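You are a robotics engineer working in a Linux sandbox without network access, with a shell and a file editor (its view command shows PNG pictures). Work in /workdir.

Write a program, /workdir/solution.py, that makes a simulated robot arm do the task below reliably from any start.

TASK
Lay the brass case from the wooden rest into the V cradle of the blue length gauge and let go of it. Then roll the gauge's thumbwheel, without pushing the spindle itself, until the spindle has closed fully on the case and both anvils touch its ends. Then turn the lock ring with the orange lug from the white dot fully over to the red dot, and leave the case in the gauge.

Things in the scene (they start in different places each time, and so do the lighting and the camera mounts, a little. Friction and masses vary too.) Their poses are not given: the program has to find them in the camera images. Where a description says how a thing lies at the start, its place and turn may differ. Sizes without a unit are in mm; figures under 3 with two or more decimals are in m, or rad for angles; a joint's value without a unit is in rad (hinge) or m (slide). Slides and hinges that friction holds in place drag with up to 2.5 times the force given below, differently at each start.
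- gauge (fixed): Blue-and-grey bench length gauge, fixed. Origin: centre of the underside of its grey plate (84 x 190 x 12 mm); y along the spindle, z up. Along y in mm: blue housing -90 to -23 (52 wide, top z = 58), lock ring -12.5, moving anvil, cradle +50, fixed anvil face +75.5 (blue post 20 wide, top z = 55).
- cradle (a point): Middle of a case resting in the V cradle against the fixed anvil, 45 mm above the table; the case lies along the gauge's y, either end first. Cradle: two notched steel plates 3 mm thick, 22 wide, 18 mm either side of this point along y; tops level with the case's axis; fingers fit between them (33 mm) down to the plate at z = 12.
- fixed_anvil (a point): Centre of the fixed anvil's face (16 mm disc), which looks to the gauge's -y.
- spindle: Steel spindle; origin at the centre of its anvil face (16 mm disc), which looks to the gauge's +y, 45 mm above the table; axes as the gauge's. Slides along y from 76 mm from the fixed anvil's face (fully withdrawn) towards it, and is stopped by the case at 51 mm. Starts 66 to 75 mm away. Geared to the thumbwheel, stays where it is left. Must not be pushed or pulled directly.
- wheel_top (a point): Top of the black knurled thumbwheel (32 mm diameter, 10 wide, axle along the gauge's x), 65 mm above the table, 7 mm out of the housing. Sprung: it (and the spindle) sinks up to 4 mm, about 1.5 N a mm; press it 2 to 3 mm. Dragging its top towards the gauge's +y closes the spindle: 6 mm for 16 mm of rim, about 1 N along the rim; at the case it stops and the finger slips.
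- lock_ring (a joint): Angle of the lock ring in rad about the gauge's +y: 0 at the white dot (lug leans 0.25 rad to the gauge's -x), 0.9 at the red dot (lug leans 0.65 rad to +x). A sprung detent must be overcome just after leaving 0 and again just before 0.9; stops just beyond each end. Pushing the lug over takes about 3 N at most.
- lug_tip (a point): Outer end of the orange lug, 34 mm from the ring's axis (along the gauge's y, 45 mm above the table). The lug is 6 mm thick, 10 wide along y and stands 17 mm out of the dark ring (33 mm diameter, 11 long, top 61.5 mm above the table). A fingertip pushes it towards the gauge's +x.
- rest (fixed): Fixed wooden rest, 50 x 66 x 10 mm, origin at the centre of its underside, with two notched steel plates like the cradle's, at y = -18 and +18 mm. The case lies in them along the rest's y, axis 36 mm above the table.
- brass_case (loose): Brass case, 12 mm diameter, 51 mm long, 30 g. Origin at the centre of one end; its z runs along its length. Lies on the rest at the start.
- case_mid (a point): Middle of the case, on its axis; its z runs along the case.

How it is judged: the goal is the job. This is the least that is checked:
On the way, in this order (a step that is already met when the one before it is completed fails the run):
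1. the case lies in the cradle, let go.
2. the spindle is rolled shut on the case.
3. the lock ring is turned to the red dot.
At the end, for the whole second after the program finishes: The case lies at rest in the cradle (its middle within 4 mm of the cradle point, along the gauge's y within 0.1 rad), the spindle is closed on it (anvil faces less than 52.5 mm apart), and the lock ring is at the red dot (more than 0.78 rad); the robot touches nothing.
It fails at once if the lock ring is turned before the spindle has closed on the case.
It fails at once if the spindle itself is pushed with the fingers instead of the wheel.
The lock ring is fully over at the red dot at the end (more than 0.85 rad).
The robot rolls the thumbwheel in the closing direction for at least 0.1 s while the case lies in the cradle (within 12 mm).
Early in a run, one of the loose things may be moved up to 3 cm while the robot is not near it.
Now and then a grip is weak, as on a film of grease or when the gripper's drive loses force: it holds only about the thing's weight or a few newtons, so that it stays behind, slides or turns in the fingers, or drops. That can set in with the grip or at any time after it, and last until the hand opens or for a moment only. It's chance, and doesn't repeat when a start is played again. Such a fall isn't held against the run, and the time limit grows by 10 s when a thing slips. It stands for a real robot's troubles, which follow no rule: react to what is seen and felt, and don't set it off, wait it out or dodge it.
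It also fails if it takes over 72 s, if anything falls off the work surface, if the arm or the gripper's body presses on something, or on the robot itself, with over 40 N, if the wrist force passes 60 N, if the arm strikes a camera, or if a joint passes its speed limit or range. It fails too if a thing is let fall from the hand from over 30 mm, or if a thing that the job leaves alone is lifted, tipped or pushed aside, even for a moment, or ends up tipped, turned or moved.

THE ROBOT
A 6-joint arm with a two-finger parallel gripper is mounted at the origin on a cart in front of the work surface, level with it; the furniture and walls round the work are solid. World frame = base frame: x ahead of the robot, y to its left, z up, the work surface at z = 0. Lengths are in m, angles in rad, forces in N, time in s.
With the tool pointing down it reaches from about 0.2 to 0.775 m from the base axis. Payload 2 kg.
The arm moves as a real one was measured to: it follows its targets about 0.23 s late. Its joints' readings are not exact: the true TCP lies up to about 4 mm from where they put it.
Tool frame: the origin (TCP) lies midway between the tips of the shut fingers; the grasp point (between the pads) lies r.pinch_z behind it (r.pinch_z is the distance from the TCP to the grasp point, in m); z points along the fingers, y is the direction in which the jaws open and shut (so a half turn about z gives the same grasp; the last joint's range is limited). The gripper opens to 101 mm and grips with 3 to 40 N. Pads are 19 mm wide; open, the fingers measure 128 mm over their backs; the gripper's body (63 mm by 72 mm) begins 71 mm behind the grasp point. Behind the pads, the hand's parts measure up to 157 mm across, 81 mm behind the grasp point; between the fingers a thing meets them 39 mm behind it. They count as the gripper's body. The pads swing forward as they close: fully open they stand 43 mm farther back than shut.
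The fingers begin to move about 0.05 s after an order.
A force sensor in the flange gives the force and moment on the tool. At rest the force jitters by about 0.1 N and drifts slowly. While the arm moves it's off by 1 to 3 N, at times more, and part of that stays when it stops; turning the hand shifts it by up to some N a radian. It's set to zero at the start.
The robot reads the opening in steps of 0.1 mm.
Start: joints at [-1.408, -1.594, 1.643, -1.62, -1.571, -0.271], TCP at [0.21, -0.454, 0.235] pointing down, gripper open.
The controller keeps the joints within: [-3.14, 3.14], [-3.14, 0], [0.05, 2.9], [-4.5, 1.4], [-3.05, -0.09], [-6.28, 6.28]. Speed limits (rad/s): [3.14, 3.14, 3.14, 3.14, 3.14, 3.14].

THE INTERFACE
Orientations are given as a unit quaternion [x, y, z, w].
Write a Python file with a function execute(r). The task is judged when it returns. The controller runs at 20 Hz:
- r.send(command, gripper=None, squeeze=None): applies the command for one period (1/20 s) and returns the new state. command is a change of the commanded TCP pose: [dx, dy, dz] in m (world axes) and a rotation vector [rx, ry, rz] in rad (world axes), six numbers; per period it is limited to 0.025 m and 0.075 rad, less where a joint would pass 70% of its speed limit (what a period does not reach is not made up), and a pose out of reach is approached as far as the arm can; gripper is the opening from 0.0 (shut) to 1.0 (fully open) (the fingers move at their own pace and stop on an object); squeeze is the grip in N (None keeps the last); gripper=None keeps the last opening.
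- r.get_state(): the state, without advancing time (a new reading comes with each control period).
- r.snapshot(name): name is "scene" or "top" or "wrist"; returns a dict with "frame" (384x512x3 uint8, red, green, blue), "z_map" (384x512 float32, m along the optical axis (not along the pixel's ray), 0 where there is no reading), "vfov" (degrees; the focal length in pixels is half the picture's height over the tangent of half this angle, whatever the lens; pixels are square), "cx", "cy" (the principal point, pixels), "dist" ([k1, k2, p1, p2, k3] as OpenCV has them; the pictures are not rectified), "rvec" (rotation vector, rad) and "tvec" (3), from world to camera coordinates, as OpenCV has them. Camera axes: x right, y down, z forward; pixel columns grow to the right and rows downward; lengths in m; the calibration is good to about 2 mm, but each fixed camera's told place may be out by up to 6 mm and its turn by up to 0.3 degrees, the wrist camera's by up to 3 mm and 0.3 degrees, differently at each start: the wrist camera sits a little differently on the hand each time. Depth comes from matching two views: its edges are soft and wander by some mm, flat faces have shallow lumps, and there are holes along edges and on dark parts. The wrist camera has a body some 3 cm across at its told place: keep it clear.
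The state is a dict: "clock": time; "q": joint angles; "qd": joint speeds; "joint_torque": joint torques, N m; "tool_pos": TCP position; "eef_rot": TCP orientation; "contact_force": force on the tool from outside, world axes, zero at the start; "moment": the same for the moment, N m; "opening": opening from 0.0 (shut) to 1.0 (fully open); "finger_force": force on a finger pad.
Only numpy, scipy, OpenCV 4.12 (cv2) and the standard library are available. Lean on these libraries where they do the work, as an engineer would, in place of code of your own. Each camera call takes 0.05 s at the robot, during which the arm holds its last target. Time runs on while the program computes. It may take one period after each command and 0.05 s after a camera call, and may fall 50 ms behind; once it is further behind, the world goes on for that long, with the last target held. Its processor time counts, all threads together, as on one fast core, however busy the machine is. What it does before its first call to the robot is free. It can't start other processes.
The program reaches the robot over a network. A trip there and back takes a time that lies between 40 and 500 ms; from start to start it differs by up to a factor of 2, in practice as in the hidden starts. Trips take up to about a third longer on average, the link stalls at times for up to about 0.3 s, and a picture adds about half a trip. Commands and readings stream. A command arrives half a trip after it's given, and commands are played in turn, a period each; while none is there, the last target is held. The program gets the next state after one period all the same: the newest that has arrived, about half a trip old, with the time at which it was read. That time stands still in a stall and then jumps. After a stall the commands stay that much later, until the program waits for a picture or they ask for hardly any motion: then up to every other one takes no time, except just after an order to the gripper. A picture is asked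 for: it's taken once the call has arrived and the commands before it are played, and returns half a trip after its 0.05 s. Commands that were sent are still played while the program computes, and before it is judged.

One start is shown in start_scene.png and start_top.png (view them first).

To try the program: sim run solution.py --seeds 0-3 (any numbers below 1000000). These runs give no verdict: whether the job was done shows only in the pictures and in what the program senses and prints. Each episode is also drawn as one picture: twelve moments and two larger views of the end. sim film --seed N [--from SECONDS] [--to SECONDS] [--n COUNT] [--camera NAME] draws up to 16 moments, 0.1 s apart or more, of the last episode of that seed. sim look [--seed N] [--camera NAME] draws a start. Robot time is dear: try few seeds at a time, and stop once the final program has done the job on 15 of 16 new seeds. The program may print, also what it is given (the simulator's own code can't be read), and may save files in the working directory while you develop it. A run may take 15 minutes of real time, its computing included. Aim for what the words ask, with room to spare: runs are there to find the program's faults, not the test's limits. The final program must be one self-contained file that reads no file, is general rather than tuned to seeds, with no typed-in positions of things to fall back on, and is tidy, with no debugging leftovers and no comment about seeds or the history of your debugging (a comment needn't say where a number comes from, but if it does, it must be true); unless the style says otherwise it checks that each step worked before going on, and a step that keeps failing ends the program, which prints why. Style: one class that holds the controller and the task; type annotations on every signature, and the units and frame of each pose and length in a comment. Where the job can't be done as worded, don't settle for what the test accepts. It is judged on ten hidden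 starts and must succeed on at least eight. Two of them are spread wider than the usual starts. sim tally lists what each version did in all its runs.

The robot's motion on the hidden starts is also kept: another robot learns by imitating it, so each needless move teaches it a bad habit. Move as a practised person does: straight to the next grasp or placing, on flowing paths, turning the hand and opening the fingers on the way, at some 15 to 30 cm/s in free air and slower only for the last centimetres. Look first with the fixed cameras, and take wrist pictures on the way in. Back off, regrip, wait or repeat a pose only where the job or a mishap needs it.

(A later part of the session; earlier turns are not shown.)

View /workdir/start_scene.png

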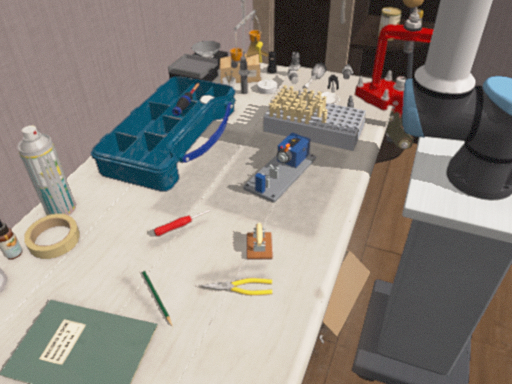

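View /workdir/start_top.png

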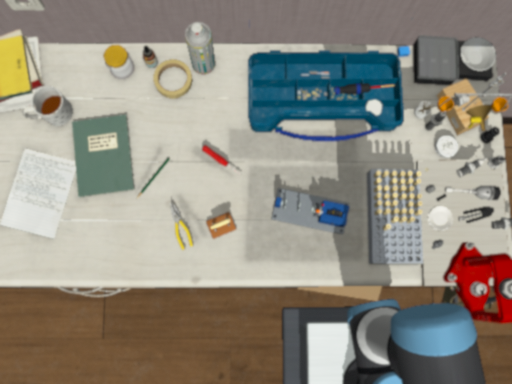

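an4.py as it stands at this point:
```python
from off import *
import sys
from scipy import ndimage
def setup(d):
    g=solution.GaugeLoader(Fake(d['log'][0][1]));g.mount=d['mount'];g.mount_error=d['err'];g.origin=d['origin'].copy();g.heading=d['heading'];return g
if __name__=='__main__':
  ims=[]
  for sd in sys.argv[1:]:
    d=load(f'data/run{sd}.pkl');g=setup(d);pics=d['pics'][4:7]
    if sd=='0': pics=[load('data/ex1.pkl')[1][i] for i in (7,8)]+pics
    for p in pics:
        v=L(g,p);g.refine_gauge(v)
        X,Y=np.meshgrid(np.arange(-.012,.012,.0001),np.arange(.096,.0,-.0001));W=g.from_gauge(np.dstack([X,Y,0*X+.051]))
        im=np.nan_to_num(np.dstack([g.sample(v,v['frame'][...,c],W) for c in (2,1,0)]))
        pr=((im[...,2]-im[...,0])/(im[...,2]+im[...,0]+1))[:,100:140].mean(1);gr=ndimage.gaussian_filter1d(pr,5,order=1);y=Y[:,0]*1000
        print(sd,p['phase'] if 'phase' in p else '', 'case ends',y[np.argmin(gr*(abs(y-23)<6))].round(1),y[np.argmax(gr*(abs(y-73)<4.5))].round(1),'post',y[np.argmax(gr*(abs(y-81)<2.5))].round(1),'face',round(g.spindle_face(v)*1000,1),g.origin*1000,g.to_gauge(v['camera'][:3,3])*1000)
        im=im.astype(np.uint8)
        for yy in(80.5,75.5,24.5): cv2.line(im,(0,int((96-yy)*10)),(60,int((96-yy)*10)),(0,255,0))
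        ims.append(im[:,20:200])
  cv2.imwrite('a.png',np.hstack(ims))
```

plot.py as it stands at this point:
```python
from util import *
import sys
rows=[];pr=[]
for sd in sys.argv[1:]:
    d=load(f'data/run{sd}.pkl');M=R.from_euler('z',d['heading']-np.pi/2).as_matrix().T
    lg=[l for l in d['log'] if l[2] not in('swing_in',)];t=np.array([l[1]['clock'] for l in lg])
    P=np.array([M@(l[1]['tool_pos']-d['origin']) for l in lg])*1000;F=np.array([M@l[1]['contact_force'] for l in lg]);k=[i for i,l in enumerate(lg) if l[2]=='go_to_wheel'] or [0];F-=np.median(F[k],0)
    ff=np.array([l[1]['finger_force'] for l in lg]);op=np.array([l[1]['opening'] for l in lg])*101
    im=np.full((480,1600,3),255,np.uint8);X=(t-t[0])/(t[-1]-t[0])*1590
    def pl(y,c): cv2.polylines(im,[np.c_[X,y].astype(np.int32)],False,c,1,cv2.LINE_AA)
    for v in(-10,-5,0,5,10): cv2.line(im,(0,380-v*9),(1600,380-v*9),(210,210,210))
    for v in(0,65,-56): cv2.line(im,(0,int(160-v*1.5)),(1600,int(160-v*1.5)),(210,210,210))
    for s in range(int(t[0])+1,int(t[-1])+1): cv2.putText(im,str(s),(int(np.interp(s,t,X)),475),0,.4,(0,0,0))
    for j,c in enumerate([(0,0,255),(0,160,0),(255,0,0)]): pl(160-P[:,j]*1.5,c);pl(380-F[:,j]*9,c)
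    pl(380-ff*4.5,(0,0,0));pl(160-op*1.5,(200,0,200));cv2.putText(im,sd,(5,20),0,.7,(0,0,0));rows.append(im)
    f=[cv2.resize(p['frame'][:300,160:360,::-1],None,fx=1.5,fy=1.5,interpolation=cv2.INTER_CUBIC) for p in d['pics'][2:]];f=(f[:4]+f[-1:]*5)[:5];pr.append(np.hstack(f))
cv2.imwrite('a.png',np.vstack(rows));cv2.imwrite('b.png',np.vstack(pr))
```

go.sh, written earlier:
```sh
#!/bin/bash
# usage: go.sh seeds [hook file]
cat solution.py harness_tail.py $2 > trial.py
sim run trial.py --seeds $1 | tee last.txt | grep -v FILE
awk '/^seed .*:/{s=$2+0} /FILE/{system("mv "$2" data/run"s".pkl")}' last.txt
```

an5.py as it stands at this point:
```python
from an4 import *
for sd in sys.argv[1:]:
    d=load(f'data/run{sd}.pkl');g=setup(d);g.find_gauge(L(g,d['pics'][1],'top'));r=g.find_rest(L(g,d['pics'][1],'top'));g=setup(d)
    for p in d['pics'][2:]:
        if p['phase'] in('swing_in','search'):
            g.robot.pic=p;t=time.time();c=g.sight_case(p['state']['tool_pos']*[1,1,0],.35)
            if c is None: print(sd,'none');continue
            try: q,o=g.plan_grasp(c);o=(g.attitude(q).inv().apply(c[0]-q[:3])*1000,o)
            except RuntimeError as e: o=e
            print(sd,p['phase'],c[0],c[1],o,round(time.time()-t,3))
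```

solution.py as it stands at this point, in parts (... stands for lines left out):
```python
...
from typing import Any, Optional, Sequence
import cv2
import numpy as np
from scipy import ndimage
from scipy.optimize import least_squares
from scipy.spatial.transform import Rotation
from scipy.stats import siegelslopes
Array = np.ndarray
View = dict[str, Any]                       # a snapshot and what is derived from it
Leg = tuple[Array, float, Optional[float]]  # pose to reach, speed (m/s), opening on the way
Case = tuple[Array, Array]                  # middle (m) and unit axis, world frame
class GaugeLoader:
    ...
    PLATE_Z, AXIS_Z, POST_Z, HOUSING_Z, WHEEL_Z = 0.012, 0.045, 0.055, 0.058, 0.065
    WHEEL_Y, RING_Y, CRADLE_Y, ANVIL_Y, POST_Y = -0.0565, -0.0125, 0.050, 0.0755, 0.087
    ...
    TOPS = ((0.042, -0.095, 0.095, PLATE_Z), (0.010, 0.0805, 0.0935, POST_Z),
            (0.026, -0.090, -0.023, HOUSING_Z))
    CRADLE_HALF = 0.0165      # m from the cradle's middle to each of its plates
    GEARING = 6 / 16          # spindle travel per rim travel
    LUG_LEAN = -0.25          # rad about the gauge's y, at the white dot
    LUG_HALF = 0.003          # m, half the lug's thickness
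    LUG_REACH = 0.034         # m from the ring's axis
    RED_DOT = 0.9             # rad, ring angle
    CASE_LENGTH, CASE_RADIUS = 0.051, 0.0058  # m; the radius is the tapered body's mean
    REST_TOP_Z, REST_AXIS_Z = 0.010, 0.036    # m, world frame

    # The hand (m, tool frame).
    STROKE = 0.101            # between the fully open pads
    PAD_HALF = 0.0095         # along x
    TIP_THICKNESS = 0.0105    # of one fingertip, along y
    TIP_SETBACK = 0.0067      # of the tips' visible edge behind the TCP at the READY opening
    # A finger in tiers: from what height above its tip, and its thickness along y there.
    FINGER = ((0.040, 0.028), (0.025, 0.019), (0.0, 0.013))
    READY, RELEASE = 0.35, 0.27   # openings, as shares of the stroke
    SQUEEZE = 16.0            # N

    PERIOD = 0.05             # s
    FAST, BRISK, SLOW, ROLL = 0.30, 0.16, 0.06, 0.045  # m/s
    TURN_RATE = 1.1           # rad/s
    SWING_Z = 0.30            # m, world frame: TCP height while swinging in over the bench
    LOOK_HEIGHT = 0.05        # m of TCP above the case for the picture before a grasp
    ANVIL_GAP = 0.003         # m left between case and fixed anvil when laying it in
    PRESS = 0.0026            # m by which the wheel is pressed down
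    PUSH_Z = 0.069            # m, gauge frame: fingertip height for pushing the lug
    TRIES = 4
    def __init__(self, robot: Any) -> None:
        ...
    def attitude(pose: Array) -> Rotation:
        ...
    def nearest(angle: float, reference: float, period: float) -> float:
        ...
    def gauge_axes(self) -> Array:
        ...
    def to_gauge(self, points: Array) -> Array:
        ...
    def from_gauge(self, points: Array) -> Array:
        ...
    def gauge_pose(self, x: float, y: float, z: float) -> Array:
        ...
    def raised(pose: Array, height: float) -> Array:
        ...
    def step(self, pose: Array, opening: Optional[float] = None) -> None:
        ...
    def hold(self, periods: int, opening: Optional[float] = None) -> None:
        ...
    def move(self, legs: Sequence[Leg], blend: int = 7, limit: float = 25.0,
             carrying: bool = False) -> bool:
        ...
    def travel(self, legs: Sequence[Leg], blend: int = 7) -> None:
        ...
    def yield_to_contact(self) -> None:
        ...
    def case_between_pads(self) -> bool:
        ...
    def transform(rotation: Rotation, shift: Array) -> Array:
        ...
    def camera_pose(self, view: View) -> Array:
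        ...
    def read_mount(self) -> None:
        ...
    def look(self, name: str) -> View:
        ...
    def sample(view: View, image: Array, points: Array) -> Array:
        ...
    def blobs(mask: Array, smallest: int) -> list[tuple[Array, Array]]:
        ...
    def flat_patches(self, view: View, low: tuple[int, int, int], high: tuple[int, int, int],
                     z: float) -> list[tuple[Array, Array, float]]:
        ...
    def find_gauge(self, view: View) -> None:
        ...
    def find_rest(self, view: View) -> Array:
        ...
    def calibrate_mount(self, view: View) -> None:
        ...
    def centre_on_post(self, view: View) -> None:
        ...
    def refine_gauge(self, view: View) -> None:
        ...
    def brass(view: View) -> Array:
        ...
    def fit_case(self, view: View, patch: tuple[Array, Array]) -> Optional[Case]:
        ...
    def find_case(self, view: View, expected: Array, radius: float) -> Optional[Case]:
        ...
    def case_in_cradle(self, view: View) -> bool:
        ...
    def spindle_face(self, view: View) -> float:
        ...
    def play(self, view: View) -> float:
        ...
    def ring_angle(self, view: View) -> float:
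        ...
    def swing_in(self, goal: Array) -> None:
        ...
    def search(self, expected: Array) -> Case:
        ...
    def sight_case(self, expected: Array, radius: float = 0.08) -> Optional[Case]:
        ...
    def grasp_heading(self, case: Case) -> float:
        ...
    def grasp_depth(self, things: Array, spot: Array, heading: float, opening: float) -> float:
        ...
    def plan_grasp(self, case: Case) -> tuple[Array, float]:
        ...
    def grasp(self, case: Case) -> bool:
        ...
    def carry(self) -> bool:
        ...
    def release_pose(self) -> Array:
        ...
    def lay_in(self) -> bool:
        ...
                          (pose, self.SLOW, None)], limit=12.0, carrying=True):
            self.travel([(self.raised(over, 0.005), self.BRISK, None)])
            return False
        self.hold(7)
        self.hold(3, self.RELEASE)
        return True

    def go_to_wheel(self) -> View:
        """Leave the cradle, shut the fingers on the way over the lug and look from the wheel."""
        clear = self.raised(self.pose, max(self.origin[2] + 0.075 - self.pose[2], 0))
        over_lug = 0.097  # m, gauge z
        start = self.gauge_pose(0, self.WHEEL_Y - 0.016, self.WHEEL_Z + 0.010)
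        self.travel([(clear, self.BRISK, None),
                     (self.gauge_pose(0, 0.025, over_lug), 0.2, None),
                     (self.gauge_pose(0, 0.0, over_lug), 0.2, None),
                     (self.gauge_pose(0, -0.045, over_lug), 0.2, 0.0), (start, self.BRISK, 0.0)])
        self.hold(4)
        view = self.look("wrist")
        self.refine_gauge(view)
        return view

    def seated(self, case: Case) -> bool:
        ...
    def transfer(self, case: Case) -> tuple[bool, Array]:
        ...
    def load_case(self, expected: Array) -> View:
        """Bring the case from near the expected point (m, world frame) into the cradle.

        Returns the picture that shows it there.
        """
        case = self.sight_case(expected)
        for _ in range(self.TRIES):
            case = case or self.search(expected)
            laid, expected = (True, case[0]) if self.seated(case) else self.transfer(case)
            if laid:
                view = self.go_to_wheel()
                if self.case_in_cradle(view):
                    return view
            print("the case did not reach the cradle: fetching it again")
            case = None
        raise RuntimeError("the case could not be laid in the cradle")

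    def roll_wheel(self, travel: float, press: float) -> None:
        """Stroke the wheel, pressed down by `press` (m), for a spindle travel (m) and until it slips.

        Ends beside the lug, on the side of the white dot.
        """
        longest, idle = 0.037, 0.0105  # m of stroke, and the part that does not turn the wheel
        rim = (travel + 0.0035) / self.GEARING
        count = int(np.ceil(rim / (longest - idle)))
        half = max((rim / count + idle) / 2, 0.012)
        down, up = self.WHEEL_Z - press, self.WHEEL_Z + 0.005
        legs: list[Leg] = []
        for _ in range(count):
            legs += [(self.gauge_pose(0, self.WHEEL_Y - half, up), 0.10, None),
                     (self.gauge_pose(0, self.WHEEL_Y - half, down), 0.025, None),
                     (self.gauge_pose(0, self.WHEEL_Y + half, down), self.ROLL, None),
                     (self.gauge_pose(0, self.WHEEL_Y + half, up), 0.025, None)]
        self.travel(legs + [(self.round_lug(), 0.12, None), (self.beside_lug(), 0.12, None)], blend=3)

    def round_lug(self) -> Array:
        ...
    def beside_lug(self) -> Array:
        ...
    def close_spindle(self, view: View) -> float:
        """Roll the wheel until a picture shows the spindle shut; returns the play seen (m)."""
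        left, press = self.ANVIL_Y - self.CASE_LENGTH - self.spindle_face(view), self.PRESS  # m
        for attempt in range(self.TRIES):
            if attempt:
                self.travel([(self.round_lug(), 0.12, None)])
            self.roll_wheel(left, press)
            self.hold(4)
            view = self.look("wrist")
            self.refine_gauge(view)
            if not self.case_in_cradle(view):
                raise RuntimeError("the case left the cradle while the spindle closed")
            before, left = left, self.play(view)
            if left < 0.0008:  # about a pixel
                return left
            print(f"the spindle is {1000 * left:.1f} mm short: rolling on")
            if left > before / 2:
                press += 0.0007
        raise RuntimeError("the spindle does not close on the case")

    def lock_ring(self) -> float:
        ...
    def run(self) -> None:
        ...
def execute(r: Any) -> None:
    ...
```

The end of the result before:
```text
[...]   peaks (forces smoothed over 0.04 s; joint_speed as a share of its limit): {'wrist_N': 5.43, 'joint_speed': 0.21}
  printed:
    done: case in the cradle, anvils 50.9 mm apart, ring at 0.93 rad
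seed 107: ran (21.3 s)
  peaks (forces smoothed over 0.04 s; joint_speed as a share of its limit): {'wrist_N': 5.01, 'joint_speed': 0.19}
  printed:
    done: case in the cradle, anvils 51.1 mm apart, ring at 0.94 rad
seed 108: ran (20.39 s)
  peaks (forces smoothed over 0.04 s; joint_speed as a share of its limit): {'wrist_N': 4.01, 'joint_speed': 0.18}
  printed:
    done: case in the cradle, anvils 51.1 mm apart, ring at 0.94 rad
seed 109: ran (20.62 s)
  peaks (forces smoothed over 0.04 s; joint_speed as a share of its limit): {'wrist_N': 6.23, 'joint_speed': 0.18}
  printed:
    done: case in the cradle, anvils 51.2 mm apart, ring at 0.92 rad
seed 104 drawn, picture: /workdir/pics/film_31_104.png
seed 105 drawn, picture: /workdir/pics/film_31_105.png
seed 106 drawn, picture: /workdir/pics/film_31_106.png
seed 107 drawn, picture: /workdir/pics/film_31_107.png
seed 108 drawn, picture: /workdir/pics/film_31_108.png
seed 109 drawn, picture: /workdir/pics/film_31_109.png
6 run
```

```bash
cd /workdir; sim film --seed 104 --from 5.5 --to 10 --n 12 --camera wrist; bash go.sh 104; cat > an6.py <<'E'
from an4 import *
ims=[]
for sd in sys.argv[1:]:
    d=load(f'data/run{sd}.pkl');g=setup(d)
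    lg=[l[1] for l in d['log'] if l[2]=='roll_wheel'];P=np.array([g.to_gauge(s['tool_pos']) for s in lg])*1000;F=np.array([s['contact_force'][2] for s in lg]);ff=np.array([s['finger_force'] for s in lg])
    m=(abs(P[:,1]+60)<6)&(P[:,2]<63.5);f=np.median(F[m])-np.median(F[P[:,2]>67])
    lk=np.array([l[1]['finger_force'] for l in d['log'] if l[2]=='lock_ring']).max()
    g.mount_error=None;v=L(g,d['pics'][2]);axes,tcp=v['tool'][:3,:3],v['tool'][:3,3];e=d['err']
    ys,zs=np.arange(-.036,.036,.0002),np.arange(.006,-.02,-.0002)
    pl=np.stack(np.broadcast_arrays(.0095+e[0],ys,zs[:,None]),-1);im=np.dstack([g.sample(v,v['frame'][...,c],tcp+pl@axes.T) for c in(2,1,0)]).astype(np.uint8)
    r=int((.006-(e[2]-.0067))/.0002);im[r,::3]=(0,255,0);cv2.putText(im,sd,(160,120),0,.6,(0,0,255));ims.append(im)
    # ledge on the shut fingers
    zz=[]
    for p in d['pics']:
      if p['phase'] in('go_to_wheel','roll_wheel','lock_ring'):
        v=L(g,p);T=((v['points']-v['tool'][:3,3])@v['tool'][:3,:3]-e)*1000
        k=(abs(T[...,0])<7)&(abs(T[...,1])<1.5)&(abs(T[...,2]+30)<5)&(v['z_map']>0);zz.append((int(k.sum()),round(float(np.median(T[k][:,2])),2)))
    print(sd,e*1000,'Fz %.1f ff %.2f z %.1f lug %.1f'%(f,np.median(ff[m]),np.median(P[m,2]),lk),zz)
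while len(ims)%4: ims.append(0*im)
cv2.imwrite('a.png',np.vstack([np.hstack(ims[i:i+4]) for i in range(0,len(ims),4)]))
E
python3 an6.py 0 1 2 3 4 6 7 8 9 10 11 12 104
```

View /workdir/a.png

```text
picture: /workdir/pics/part_1_104.png
seed 104: ran (24.09 s, 0.12 s of it while the program computed)
  peaks (forces smoothed over 0.04 s; joint_speed as a share of its limit): {'wrist_N': 2.75, 'joint_speed': 0.19}
  printed:
    0.0 find_gauge (array([0.4721, 0.1902, 0.    ]), 1.3508)
    0.0 find_rest [0.4263 0.4229 0.036  1.505  0.    ]
    4.7 calibrate_mount [-0.0021 -0.0003  0.0008]
    4.7 find_case (array([0.436 , 0.4261, 0.0374]), array([-0.0733, -0.9973,  0.0094]))
    4.7 plan_grasp (array([0.436 , 0.4261, 0.0224, 1.4974, 0.    ]), 0.35)
    8.2 find_case (array([0.4808, 0.2388, 0.0842]), array([ 0.2147,  0.9763, -0.026 ]))
    8.2 release_pose ((array([-0.0004, -0.0008, -0.0145]), array([ 0.9997, -0.0013,  0.026 ])), array([0.    , 0.0474, 0.0308]), np.float64(0.0))
    11.3 case_in_cradle True
    11.3 spindle_face 0.0061
    16.7 case_in_cradle True
    16.7 spindle_face 0.0231
    16.7 play 0.0012
    the spindle is 1.2 mm short: rolling on
    19.9 case_in_cradle True
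    19.9 spindle_face 0.0247
    19.9 play -0.0001
    22.5 ring_angle 0.93
    done: case in the cradle, anvils 50.9 mm apart, ring at 0.93 rad
    DONE
seed 104 drawn, picture: /workdir/pics/film_32_104.png
1 run
0 [-2.25  1.2   0.1 ] Fz 2.7 ff 1.55 z 62.6 lug 3.1 [(136, -30.62), (136, -30.53), (135, -30.5), (126, -30.57)]
1 [-2.2408 -1.8     1.1   ] Fz 2.4 ff 1.30 z 62.4 lug 1.0 [(132, -30.59), (128, -30.7), (135, -30.67)]
2 [-3.0423  0.9     1.4   ] Fz 2.7 ff 1.47 z 62.4 lug 1.2 [(125, -30.54), (105, -30.59), (133, -30.41)]
3 [-0.6597  0.3     0.5   ] Fz 3.8 ff 1.71 z 62.5 lug 3.9 [(125, -30.69), (49, -30.72), (132, -30.54)]
4 [-0.5204  0.3     3.2   ] Fz 3.2 ff 1.60 z 62.5 lug 2.6 [(108, -30.02), (136, -30.05), (129, -30.16)]
6 [-0.6103  1.2    -1.1   ] Fz 3.6 ff 1.82 z 62.4 lug 4.4 [(124, -30.11), (106, -30.16), (125, -30.27)]
7 [-1.1254 -0.6     1.    ] Fz 3.4 ff 1.79 z 62.5 lug 6.4 [(137, -30.51), (135, -30.54), (98, -30.66)]
8 [-1.4125 -0.6     0.5   ] Fz 3.4 ff 1.50 z 62.5 lug 3.9 [(124, -30.48), (106, -30.49), (101, -30.28)]
9 [-0.7019  1.5     0.9   ] Fz 2.7 ff 1.29 z 62.6 lug 4.2 [(142, -30.65), (128, -30.6), (137, -30.72)]
10 [-2.8742 -1.5     2.3   ] Fz 3.0 ff 1.91 z 62.7 lug 3.7 [(110, -29.98), (117, -29.98), (107, -29.93)]
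11 [-3.458  1.4    2.2  ] Fz 3.1 ff 1.34 z 62.6 lug 3.3 [(123, -30.7), (125, -30.72), (127, -30.61)]
12 [ 0.3394  0.     -0.3   ] Fz 3.2 ff 1.66 z 62.6 lug 2.9 [(108, -30.3), (121, -30.32), (136, -30.39)]
104 [-2.0747 -0.3     0.8   ] Fz 2.5 ff 1.08 z 62.5 lug 1.2 [(140, -30.91), (137, -30.89), (138, -30.94), (140, -30.89)]
```

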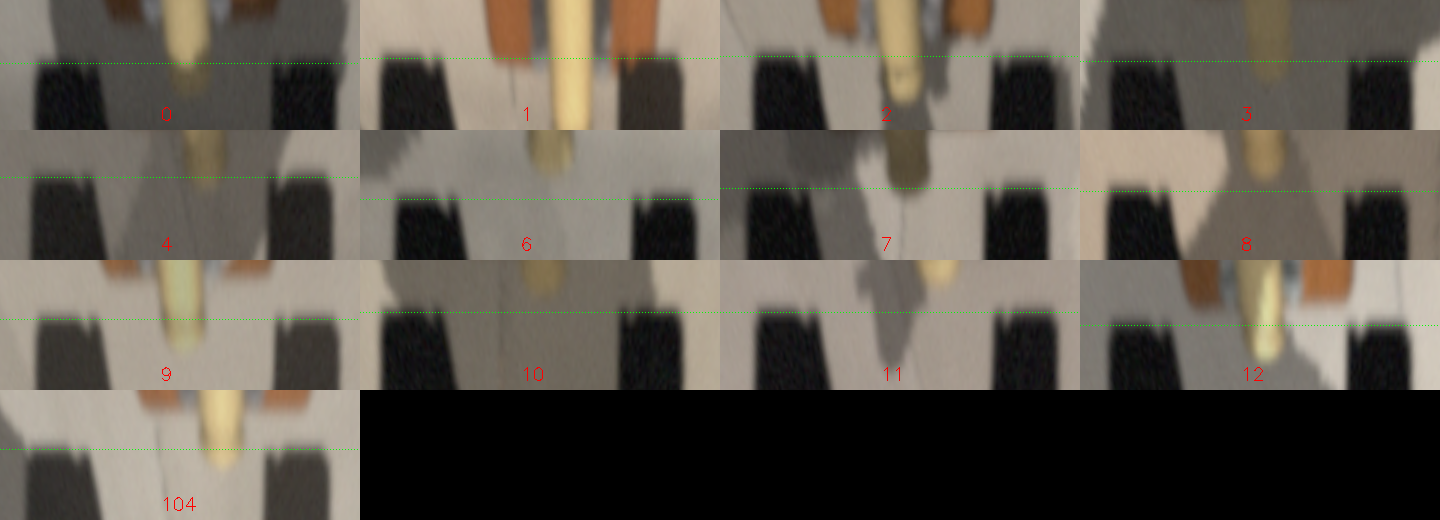

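```bash
cd /workdir; sed -i 's/TIP_SETBACK = 0.0067/TIP_SETBACK = 0.0062/; s/(travel + 0.0035)/(travel + 0.004)/' solution.py; bash go.sh 104 | tail -9; python3 an6.py 104; sim run solution.py --seeds 200-207 | grep -v drawn
```

```text
    11.2 spindle_face 0.0059
    16.7 case_in_cradle True
    16.7 spindle_face 0.0237
    16.7 play 0.0
    19.3 ring_angle 0.938
    done: case in the cradle, anvils 51.0 mm apart, ring at 0.94 rad
    DONE
seed 104 drawn, picture: /workdir/pics/film_33_104.png
1 run
104 [-2.0747 -0.3     0.3   ] Fz 2.5 ff 1.16 z 62.6 lug 1.3 [(136, -30.39), (136, -30.42), (139, -30.44)]
seed 200: ran (24.36 s, 0.05 s of it while the program computed)
  peaks (forces smoothed over 0.04 s; joint_speed as a share of its limit): {'wrist_N': 9.18, 'joint_speed': 0.18}
  printed:
    the spindle is 0.8 mm short: rolling on
    done: case in the cradle, anvils 51.6 mm apart, ring at 0.93 rad
seed 201: ran (20.75 s, 0.05 s of it while the program computed)
  peaks (forces smoothed over 0.04 s; joint_speed as a share of its limit): {'wrist_N': 10.36, 'joint_speed': 0.19}
  printed:
    done: case in the cradle, anvils 51.2 mm apart, ring at 0.91 rad
seed 202: ran (24.14 s, 0.06 s of it while the program computed)
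  peaks (forces smoothed over 0.04 s; joint_speed as a share of its limit): {'wrist_N': 5.25, 'joint_speed': 0.18}
  printed:
    the case did not reach the cradle: fetching it again
    done: case in the cradle, anvils 51.4 mm apart, ring at 0.92 rad
seed 203: ran (20.92 s, 0.05 s of it while the program computed)
  peaks (forces smoothed over 0.04 s; joint_speed as a share of its limit): {'wrist_N': 10.03, 'joint_speed': 0.19}
  printed:
    done: case in the cradle, anvils 50.6 mm apart, ring at 0.94 rad
seed 204: ran (20.76 s, 0.05 s of it while the program computed)
  peaks (forces smoothed over 0.04 s; joint_speed as a share of its limit): {'wrist_N': 8.74, 'joint_speed': 0.18}
  printed:
    done: case in the cradle, anvils 51.1 mm apart, ring at 0.93 rad
seed 205: ran (20.76 s)
  peaks (forces smoothed over 0.04 s; joint_speed as a share of its limit): {'wrist_N': 9.4, 'joint_speed': 0.2}
  printed:
    done: case in the cradle, anvils 51.5 mm apart, ring at 0.93 rad
seed 206: ran (20.24 s)
  peaks (forces smoothed over 0.04 s; joint_speed as a share of its limit): {'wrist_N': 8.0, 'joint_speed': 0.18}
  printed:
    done: case in the cradle, anvils 51.4 mm apart, ring at 0.93 rad
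seed 207: ran (20.53 s)
  peaks (forces smoothed over 0.04 s; joint_speed as a share of its limit): {'wrist_N': 8.9, 'joint_speed': 0.18}
  printed:
    done: case in the cradle, anvils 51.0 mm apart, ring at 0.93 rad
8 run
```

```bash
cd /workdir; bash go.sh 200 | tail -14; python3 an6.py 200; python3 an4.py 200; python3 plot.py 104 200; sim film --seed 202 --from 5.5 --to 10 --n 12 --camera wrist
```

View /workdir/a.png

```text
    4.5 find_case (array([0.4951, 0.3645, 0.0362]), array([ 0.0963,  0.9953, -0.0118]))
    4.5 plan_grasp (array([0.4951, 0.3645, 0.0212, 1.4743, 0.    ]), 0.35)
    7.9 find_case (array([0.5145, 0.1841, 0.0829]), array([ 0.1905,  0.9814, -0.025 ]))
    7.9 release_pose ((array([-0.0014, -0.0006, -0.0131]), array([0.9997, 0.0033, 0.025 ])), array([-0.    ,  0.0484,  0.0322]), np.float64(0.0))
    10.8 case_in_cradle True
    10.8 spindle_face 0.0001
    16.8 case_in_cradle True
    16.8 spindle_face 0.0235
    16.8 play 0.0007
    19.4 ring_angle 0.93
    done: case in the cradle, anvils 51.7 mm apart, ring at 0.93 rad
    DONE
seed 200 drawn, picture: /workdir/pics/film_42_200.png
1 run
200 [-0.5527 -0.6     2.2   ] Fz 4.1 ff 2.01 z 62.6 lug 3.1 [(129, -29.93), (140, -29.86), (101, -29.83)]
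200 go_to_wheel case ends 20.9 96.0 post 96.0 face 0.1 [515.4935 139.9051   0.2133] [ 13.0679  22.5969 251.4129]
200 roll_wheel case ends 24.0 75.4 post 80.0 face 23.5 [515.0064 140.8609   0.3914] [-18.2994  70.5323 243.8208]
200 lock_ring case ends 24.8 76.3 post 80.7 face 24.9 [515.1267 139.3836   0.2754] [  9.9599  76.4608 280.1195]
picture: /workdir/pics/part_2_202.png
```

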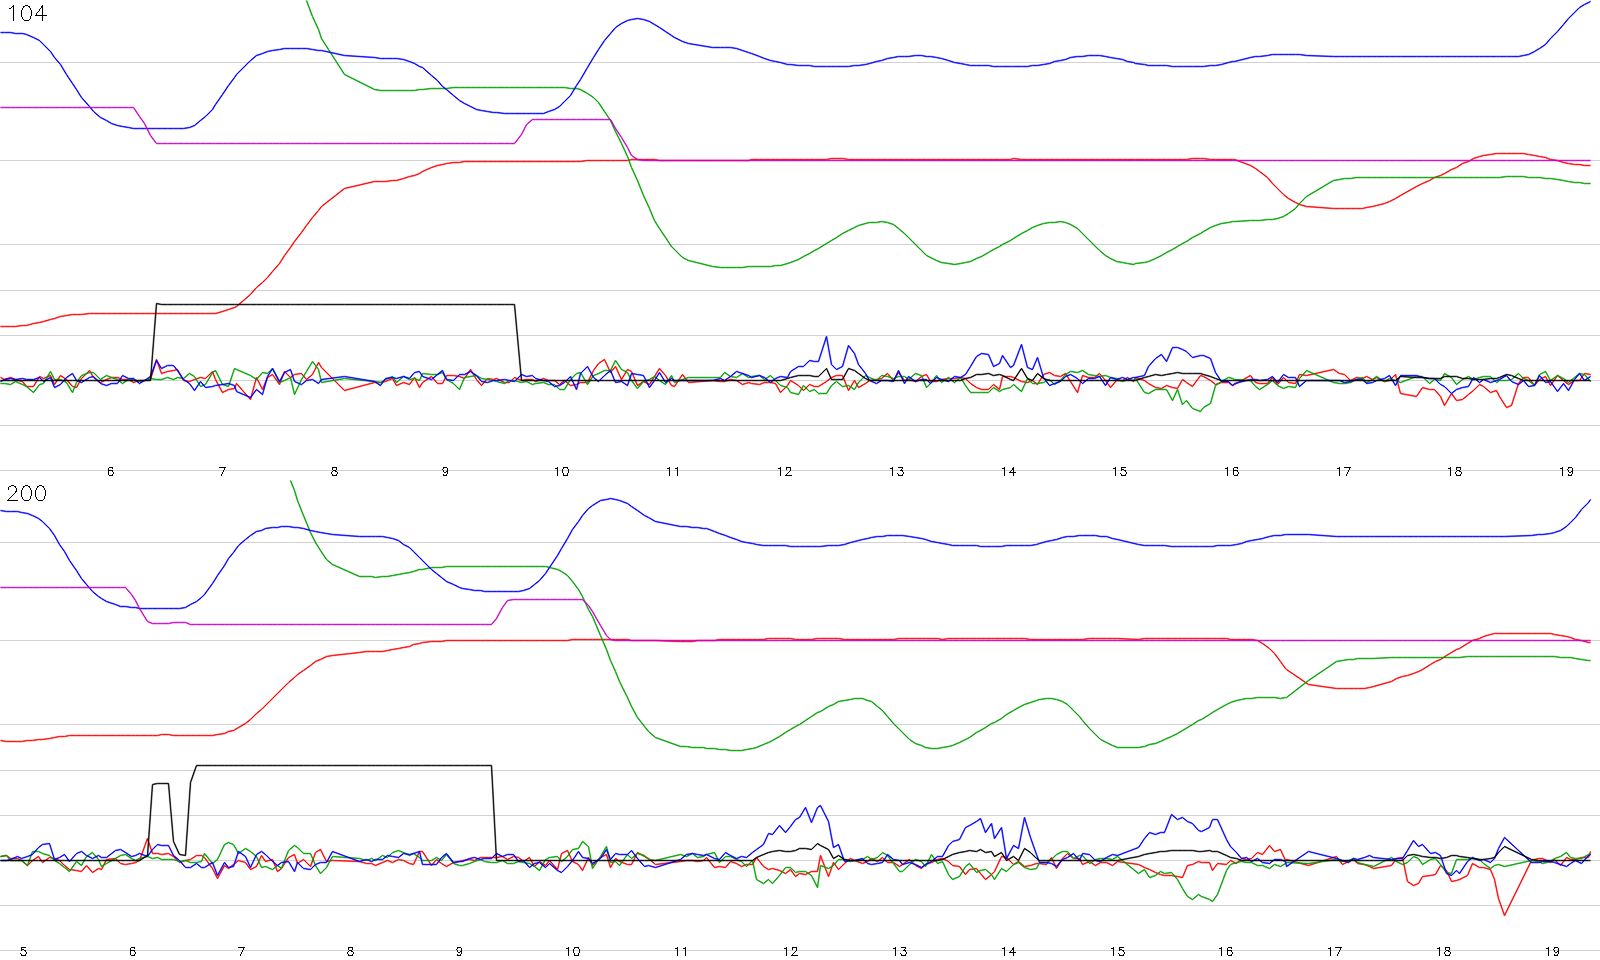

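```bash
cd /workdir; sim run solution.py --seeds 208-215 | grep -v drawn; python3 - <<'E'
import cv2,glob,numpy as np
t=[]
for s in range(200,216):
    f=sorted(glob.glob(f'pics/film_*_{s}.png'),key=lambda f:int(f.split('_')[1]))[0]
    im=cv2.resize(cv2.imread(f)[675:945,225:355],None,fx=1.6,fy=1.6,interpolation=cv2.INTER_CUBIC);cv2.putText(im,str(s),(3,20),0,.6,(0,0,255),2);t.append(im)
cv2.imwrite('a.png',np.vstack([np.hstack(t[:8]),np.hstack(t[8:])]))
E
sim tally | tail -30
```

View /workdir/a.png

View /workdir/pics/part_2_202.png

```text
seed 208: ran (24.42 s, 0.05 s of it while the program computed)
  peaks (forces smoothed over 0.04 s; joint_speed as a share of its limit): {'wrist_N': 6.24, 'joint_speed': 0.18}
  printed:
    the case did not reach the cradle: fetching it again
    done: case in the cradle, anvils 50.8 mm apart, ring at 0.93 rad
seed 209: ran (21.39 s, 0.05 s of it while the program computed)
  peaks (forces smoothed over 0.04 s; joint_speed as a share of its limit): {'wrist_N': 6.95, 'joint_speed': 0.18}
  printed:
    done: case in the cradle, anvils 51.2 mm apart, ring at 0.93 rad
seed 210: ran (20.69 s)
  peaks (forces smoothed over 0.04 s; joint_speed as a share of its limit): {'wrist_N': 7.35, 'joint_speed': 0.19}
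  printed:
    done: case in the cradle, anvils 51.1 mm apart, ring at 0.94 rad
seed 211: ran (20.9 s)
  peaks (forces smoothed over 0.04 s; joint_speed as a share of its limit): {'wrist_N': 10.63, 'joint_speed': 0.19}
  printed:
    done: case in the cradle, anvils 51.4 mm apart, ring at 0.92 rad
seed 212: ran (20.89 s)
  peaks (forces smoothed over 0.04 s; joint_speed as a share of its limit): {'wrist_N': 13.3, 'joint_speed': 0.18}
  printed:
    done: case in the cradle, anvils 50.7 mm apart, ring at 0.92 rad
seed 213: ran (21.2 s)
  peaks (forces smoothed over 0.04 s; joint_speed as a share of its limit): {'wrist_N': 6.6, 'joint_speed': 0.23}
  printed:
    done: case in the cradle, anvils 49.7 mm apart, ring at 0.94 rad
seed 214: ran (20.62 s)
  peaks (forces smoothed over 0.04 s; joint_speed as a share of its limit): {'wrist_N': 9.75, 'joint_speed': 0.34}
  printed:
    done: case in the cradle, anvils 51.0 mm apart, ring at 0.91 rad
seed 215: ran (20.46 s)
  peaks (forces smoothed over 0.04 s; joint_speed as a share of its limit): {'wrist_N': 13.74, 'joint_speed': 0.22}
  printed:
    done: case in the cradle, anvils 51.1 mm apart, ring at 0.91 rad
8 run
versions 1-3: 6 runs
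version 4, trial.py: 3 runs, on seeds 0-2; peak wrist force 6 N, highest fall 0 mm, largest shift of a thing to be left alone 0 mm
version 5, trial.py: 4 runs, on seeds 6-9; peak wrist force 13 N, highest fall 0 mm, largest shift of a thing to be left alone 0 mm
version 6, trial.py: 1 runs, on seeds 3; peak wrist force 8 N, highest fall 0 mm, largest shift of a thing to be left alone 0 mm
version 7, trial.py: 1 runs, on seeds 4; peak wrist force 5 N, highest fall 55 mm, largest shift of a thing to be left alone 0 mm
version 8, trial.py: 1 runs, on seeds 5; peak wrist force 2 N, highest fall 20 mm, largest shift of a thing to be left alone 0 mm
version 9, trial.py: 1 runs, on seeds 10; peak wrist force 17 N, highest fall 26 mm, largest shift of a thing to be left alone 0 mm
version 10, trial.py: 1 runs, on seeds 10; peak wrist force 8 N, highest fall 13 mm, largest shift of a thing to be left alone 0 mm
version 11, trial.py: 3 runs, on seeds 11-13; peak wrist force 7 N, highest fall 33 mm, largest shift of a thing to be left alone 0 mm
version 12, solution.py: 10 runs, on seeds 100-109; peak wrist force 9 N, highest fall 0 mm, largest shift of a thing to be left alone 0 mm
version 13, trial.py: 1 runs, on seeds 104; peak wrist force 3 N, highest fall 0 mm, largest shift of a thing to be left alone 0 mm
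version 14, trial.py: 2 runs, on seeds 104,200; peak wrist force 7 N, highest fall 0 mm, largest shift of a thing to be left alone 0 mm
version 15, solution.py as it stands: 16 runs, on seeds 200-215; peak wrist force 14 N, highest fall 0 mm, largest shift of a thing to be left alone 0 mm
```

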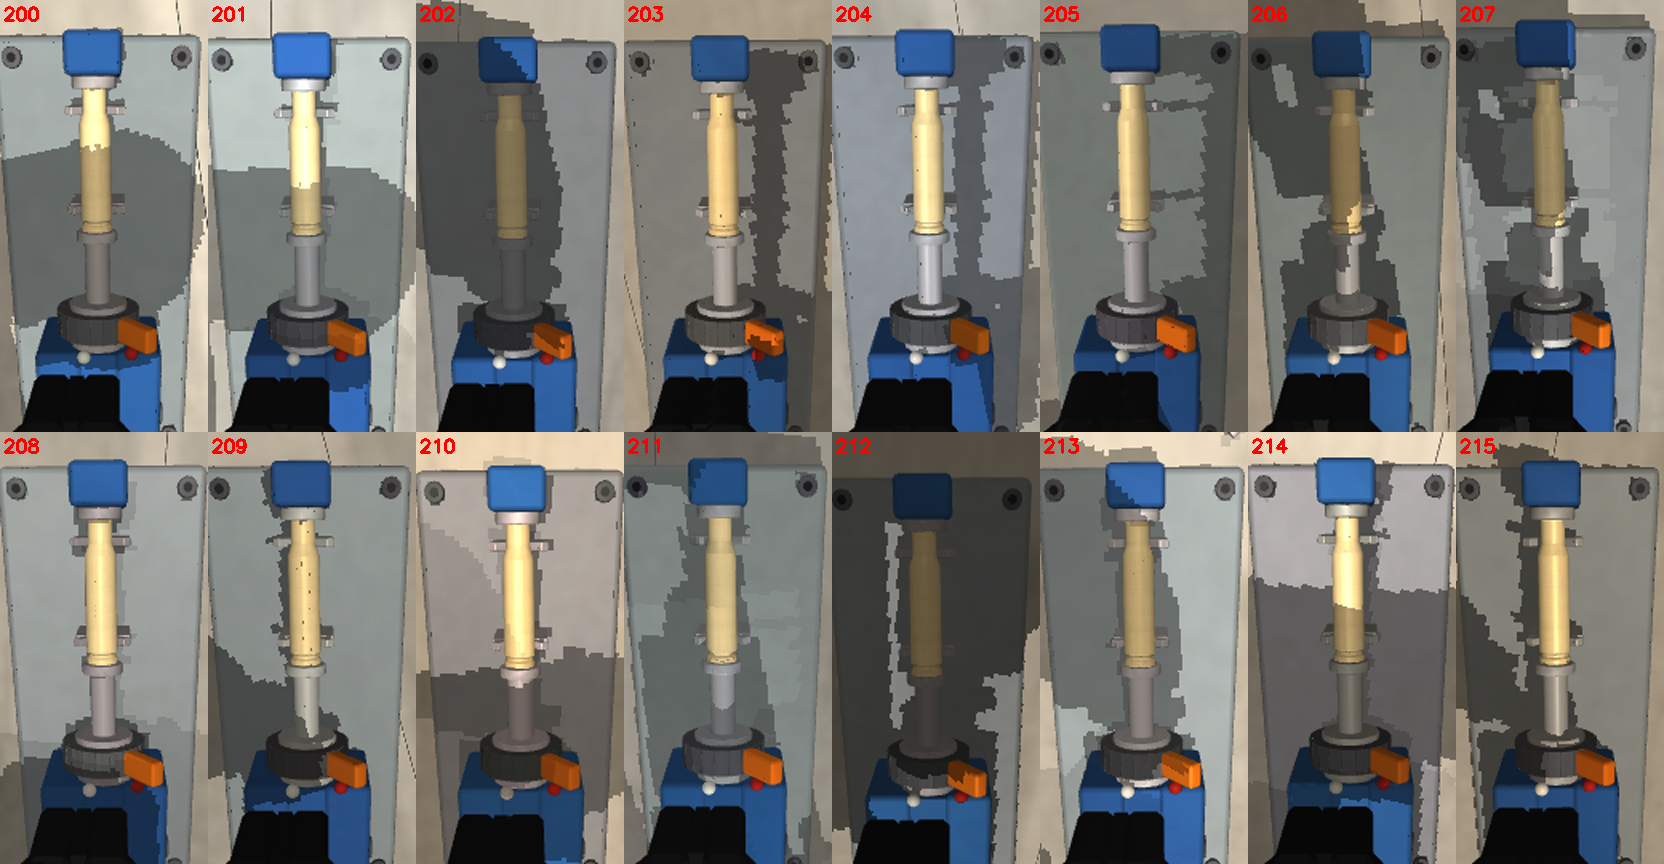

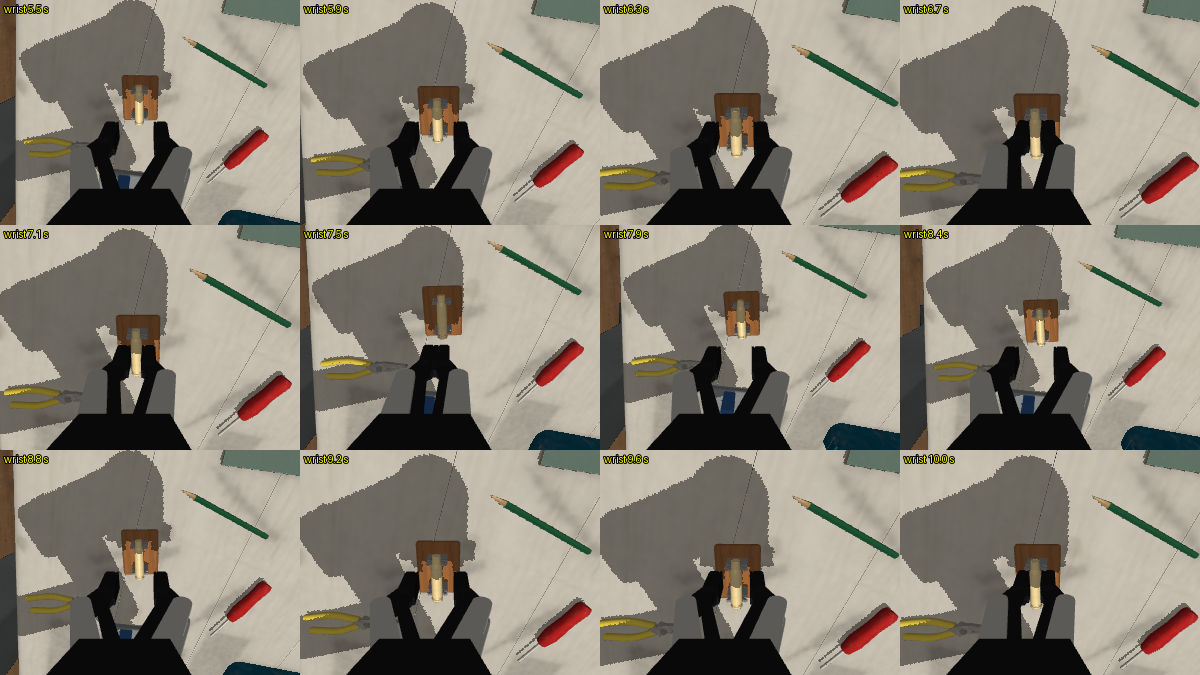

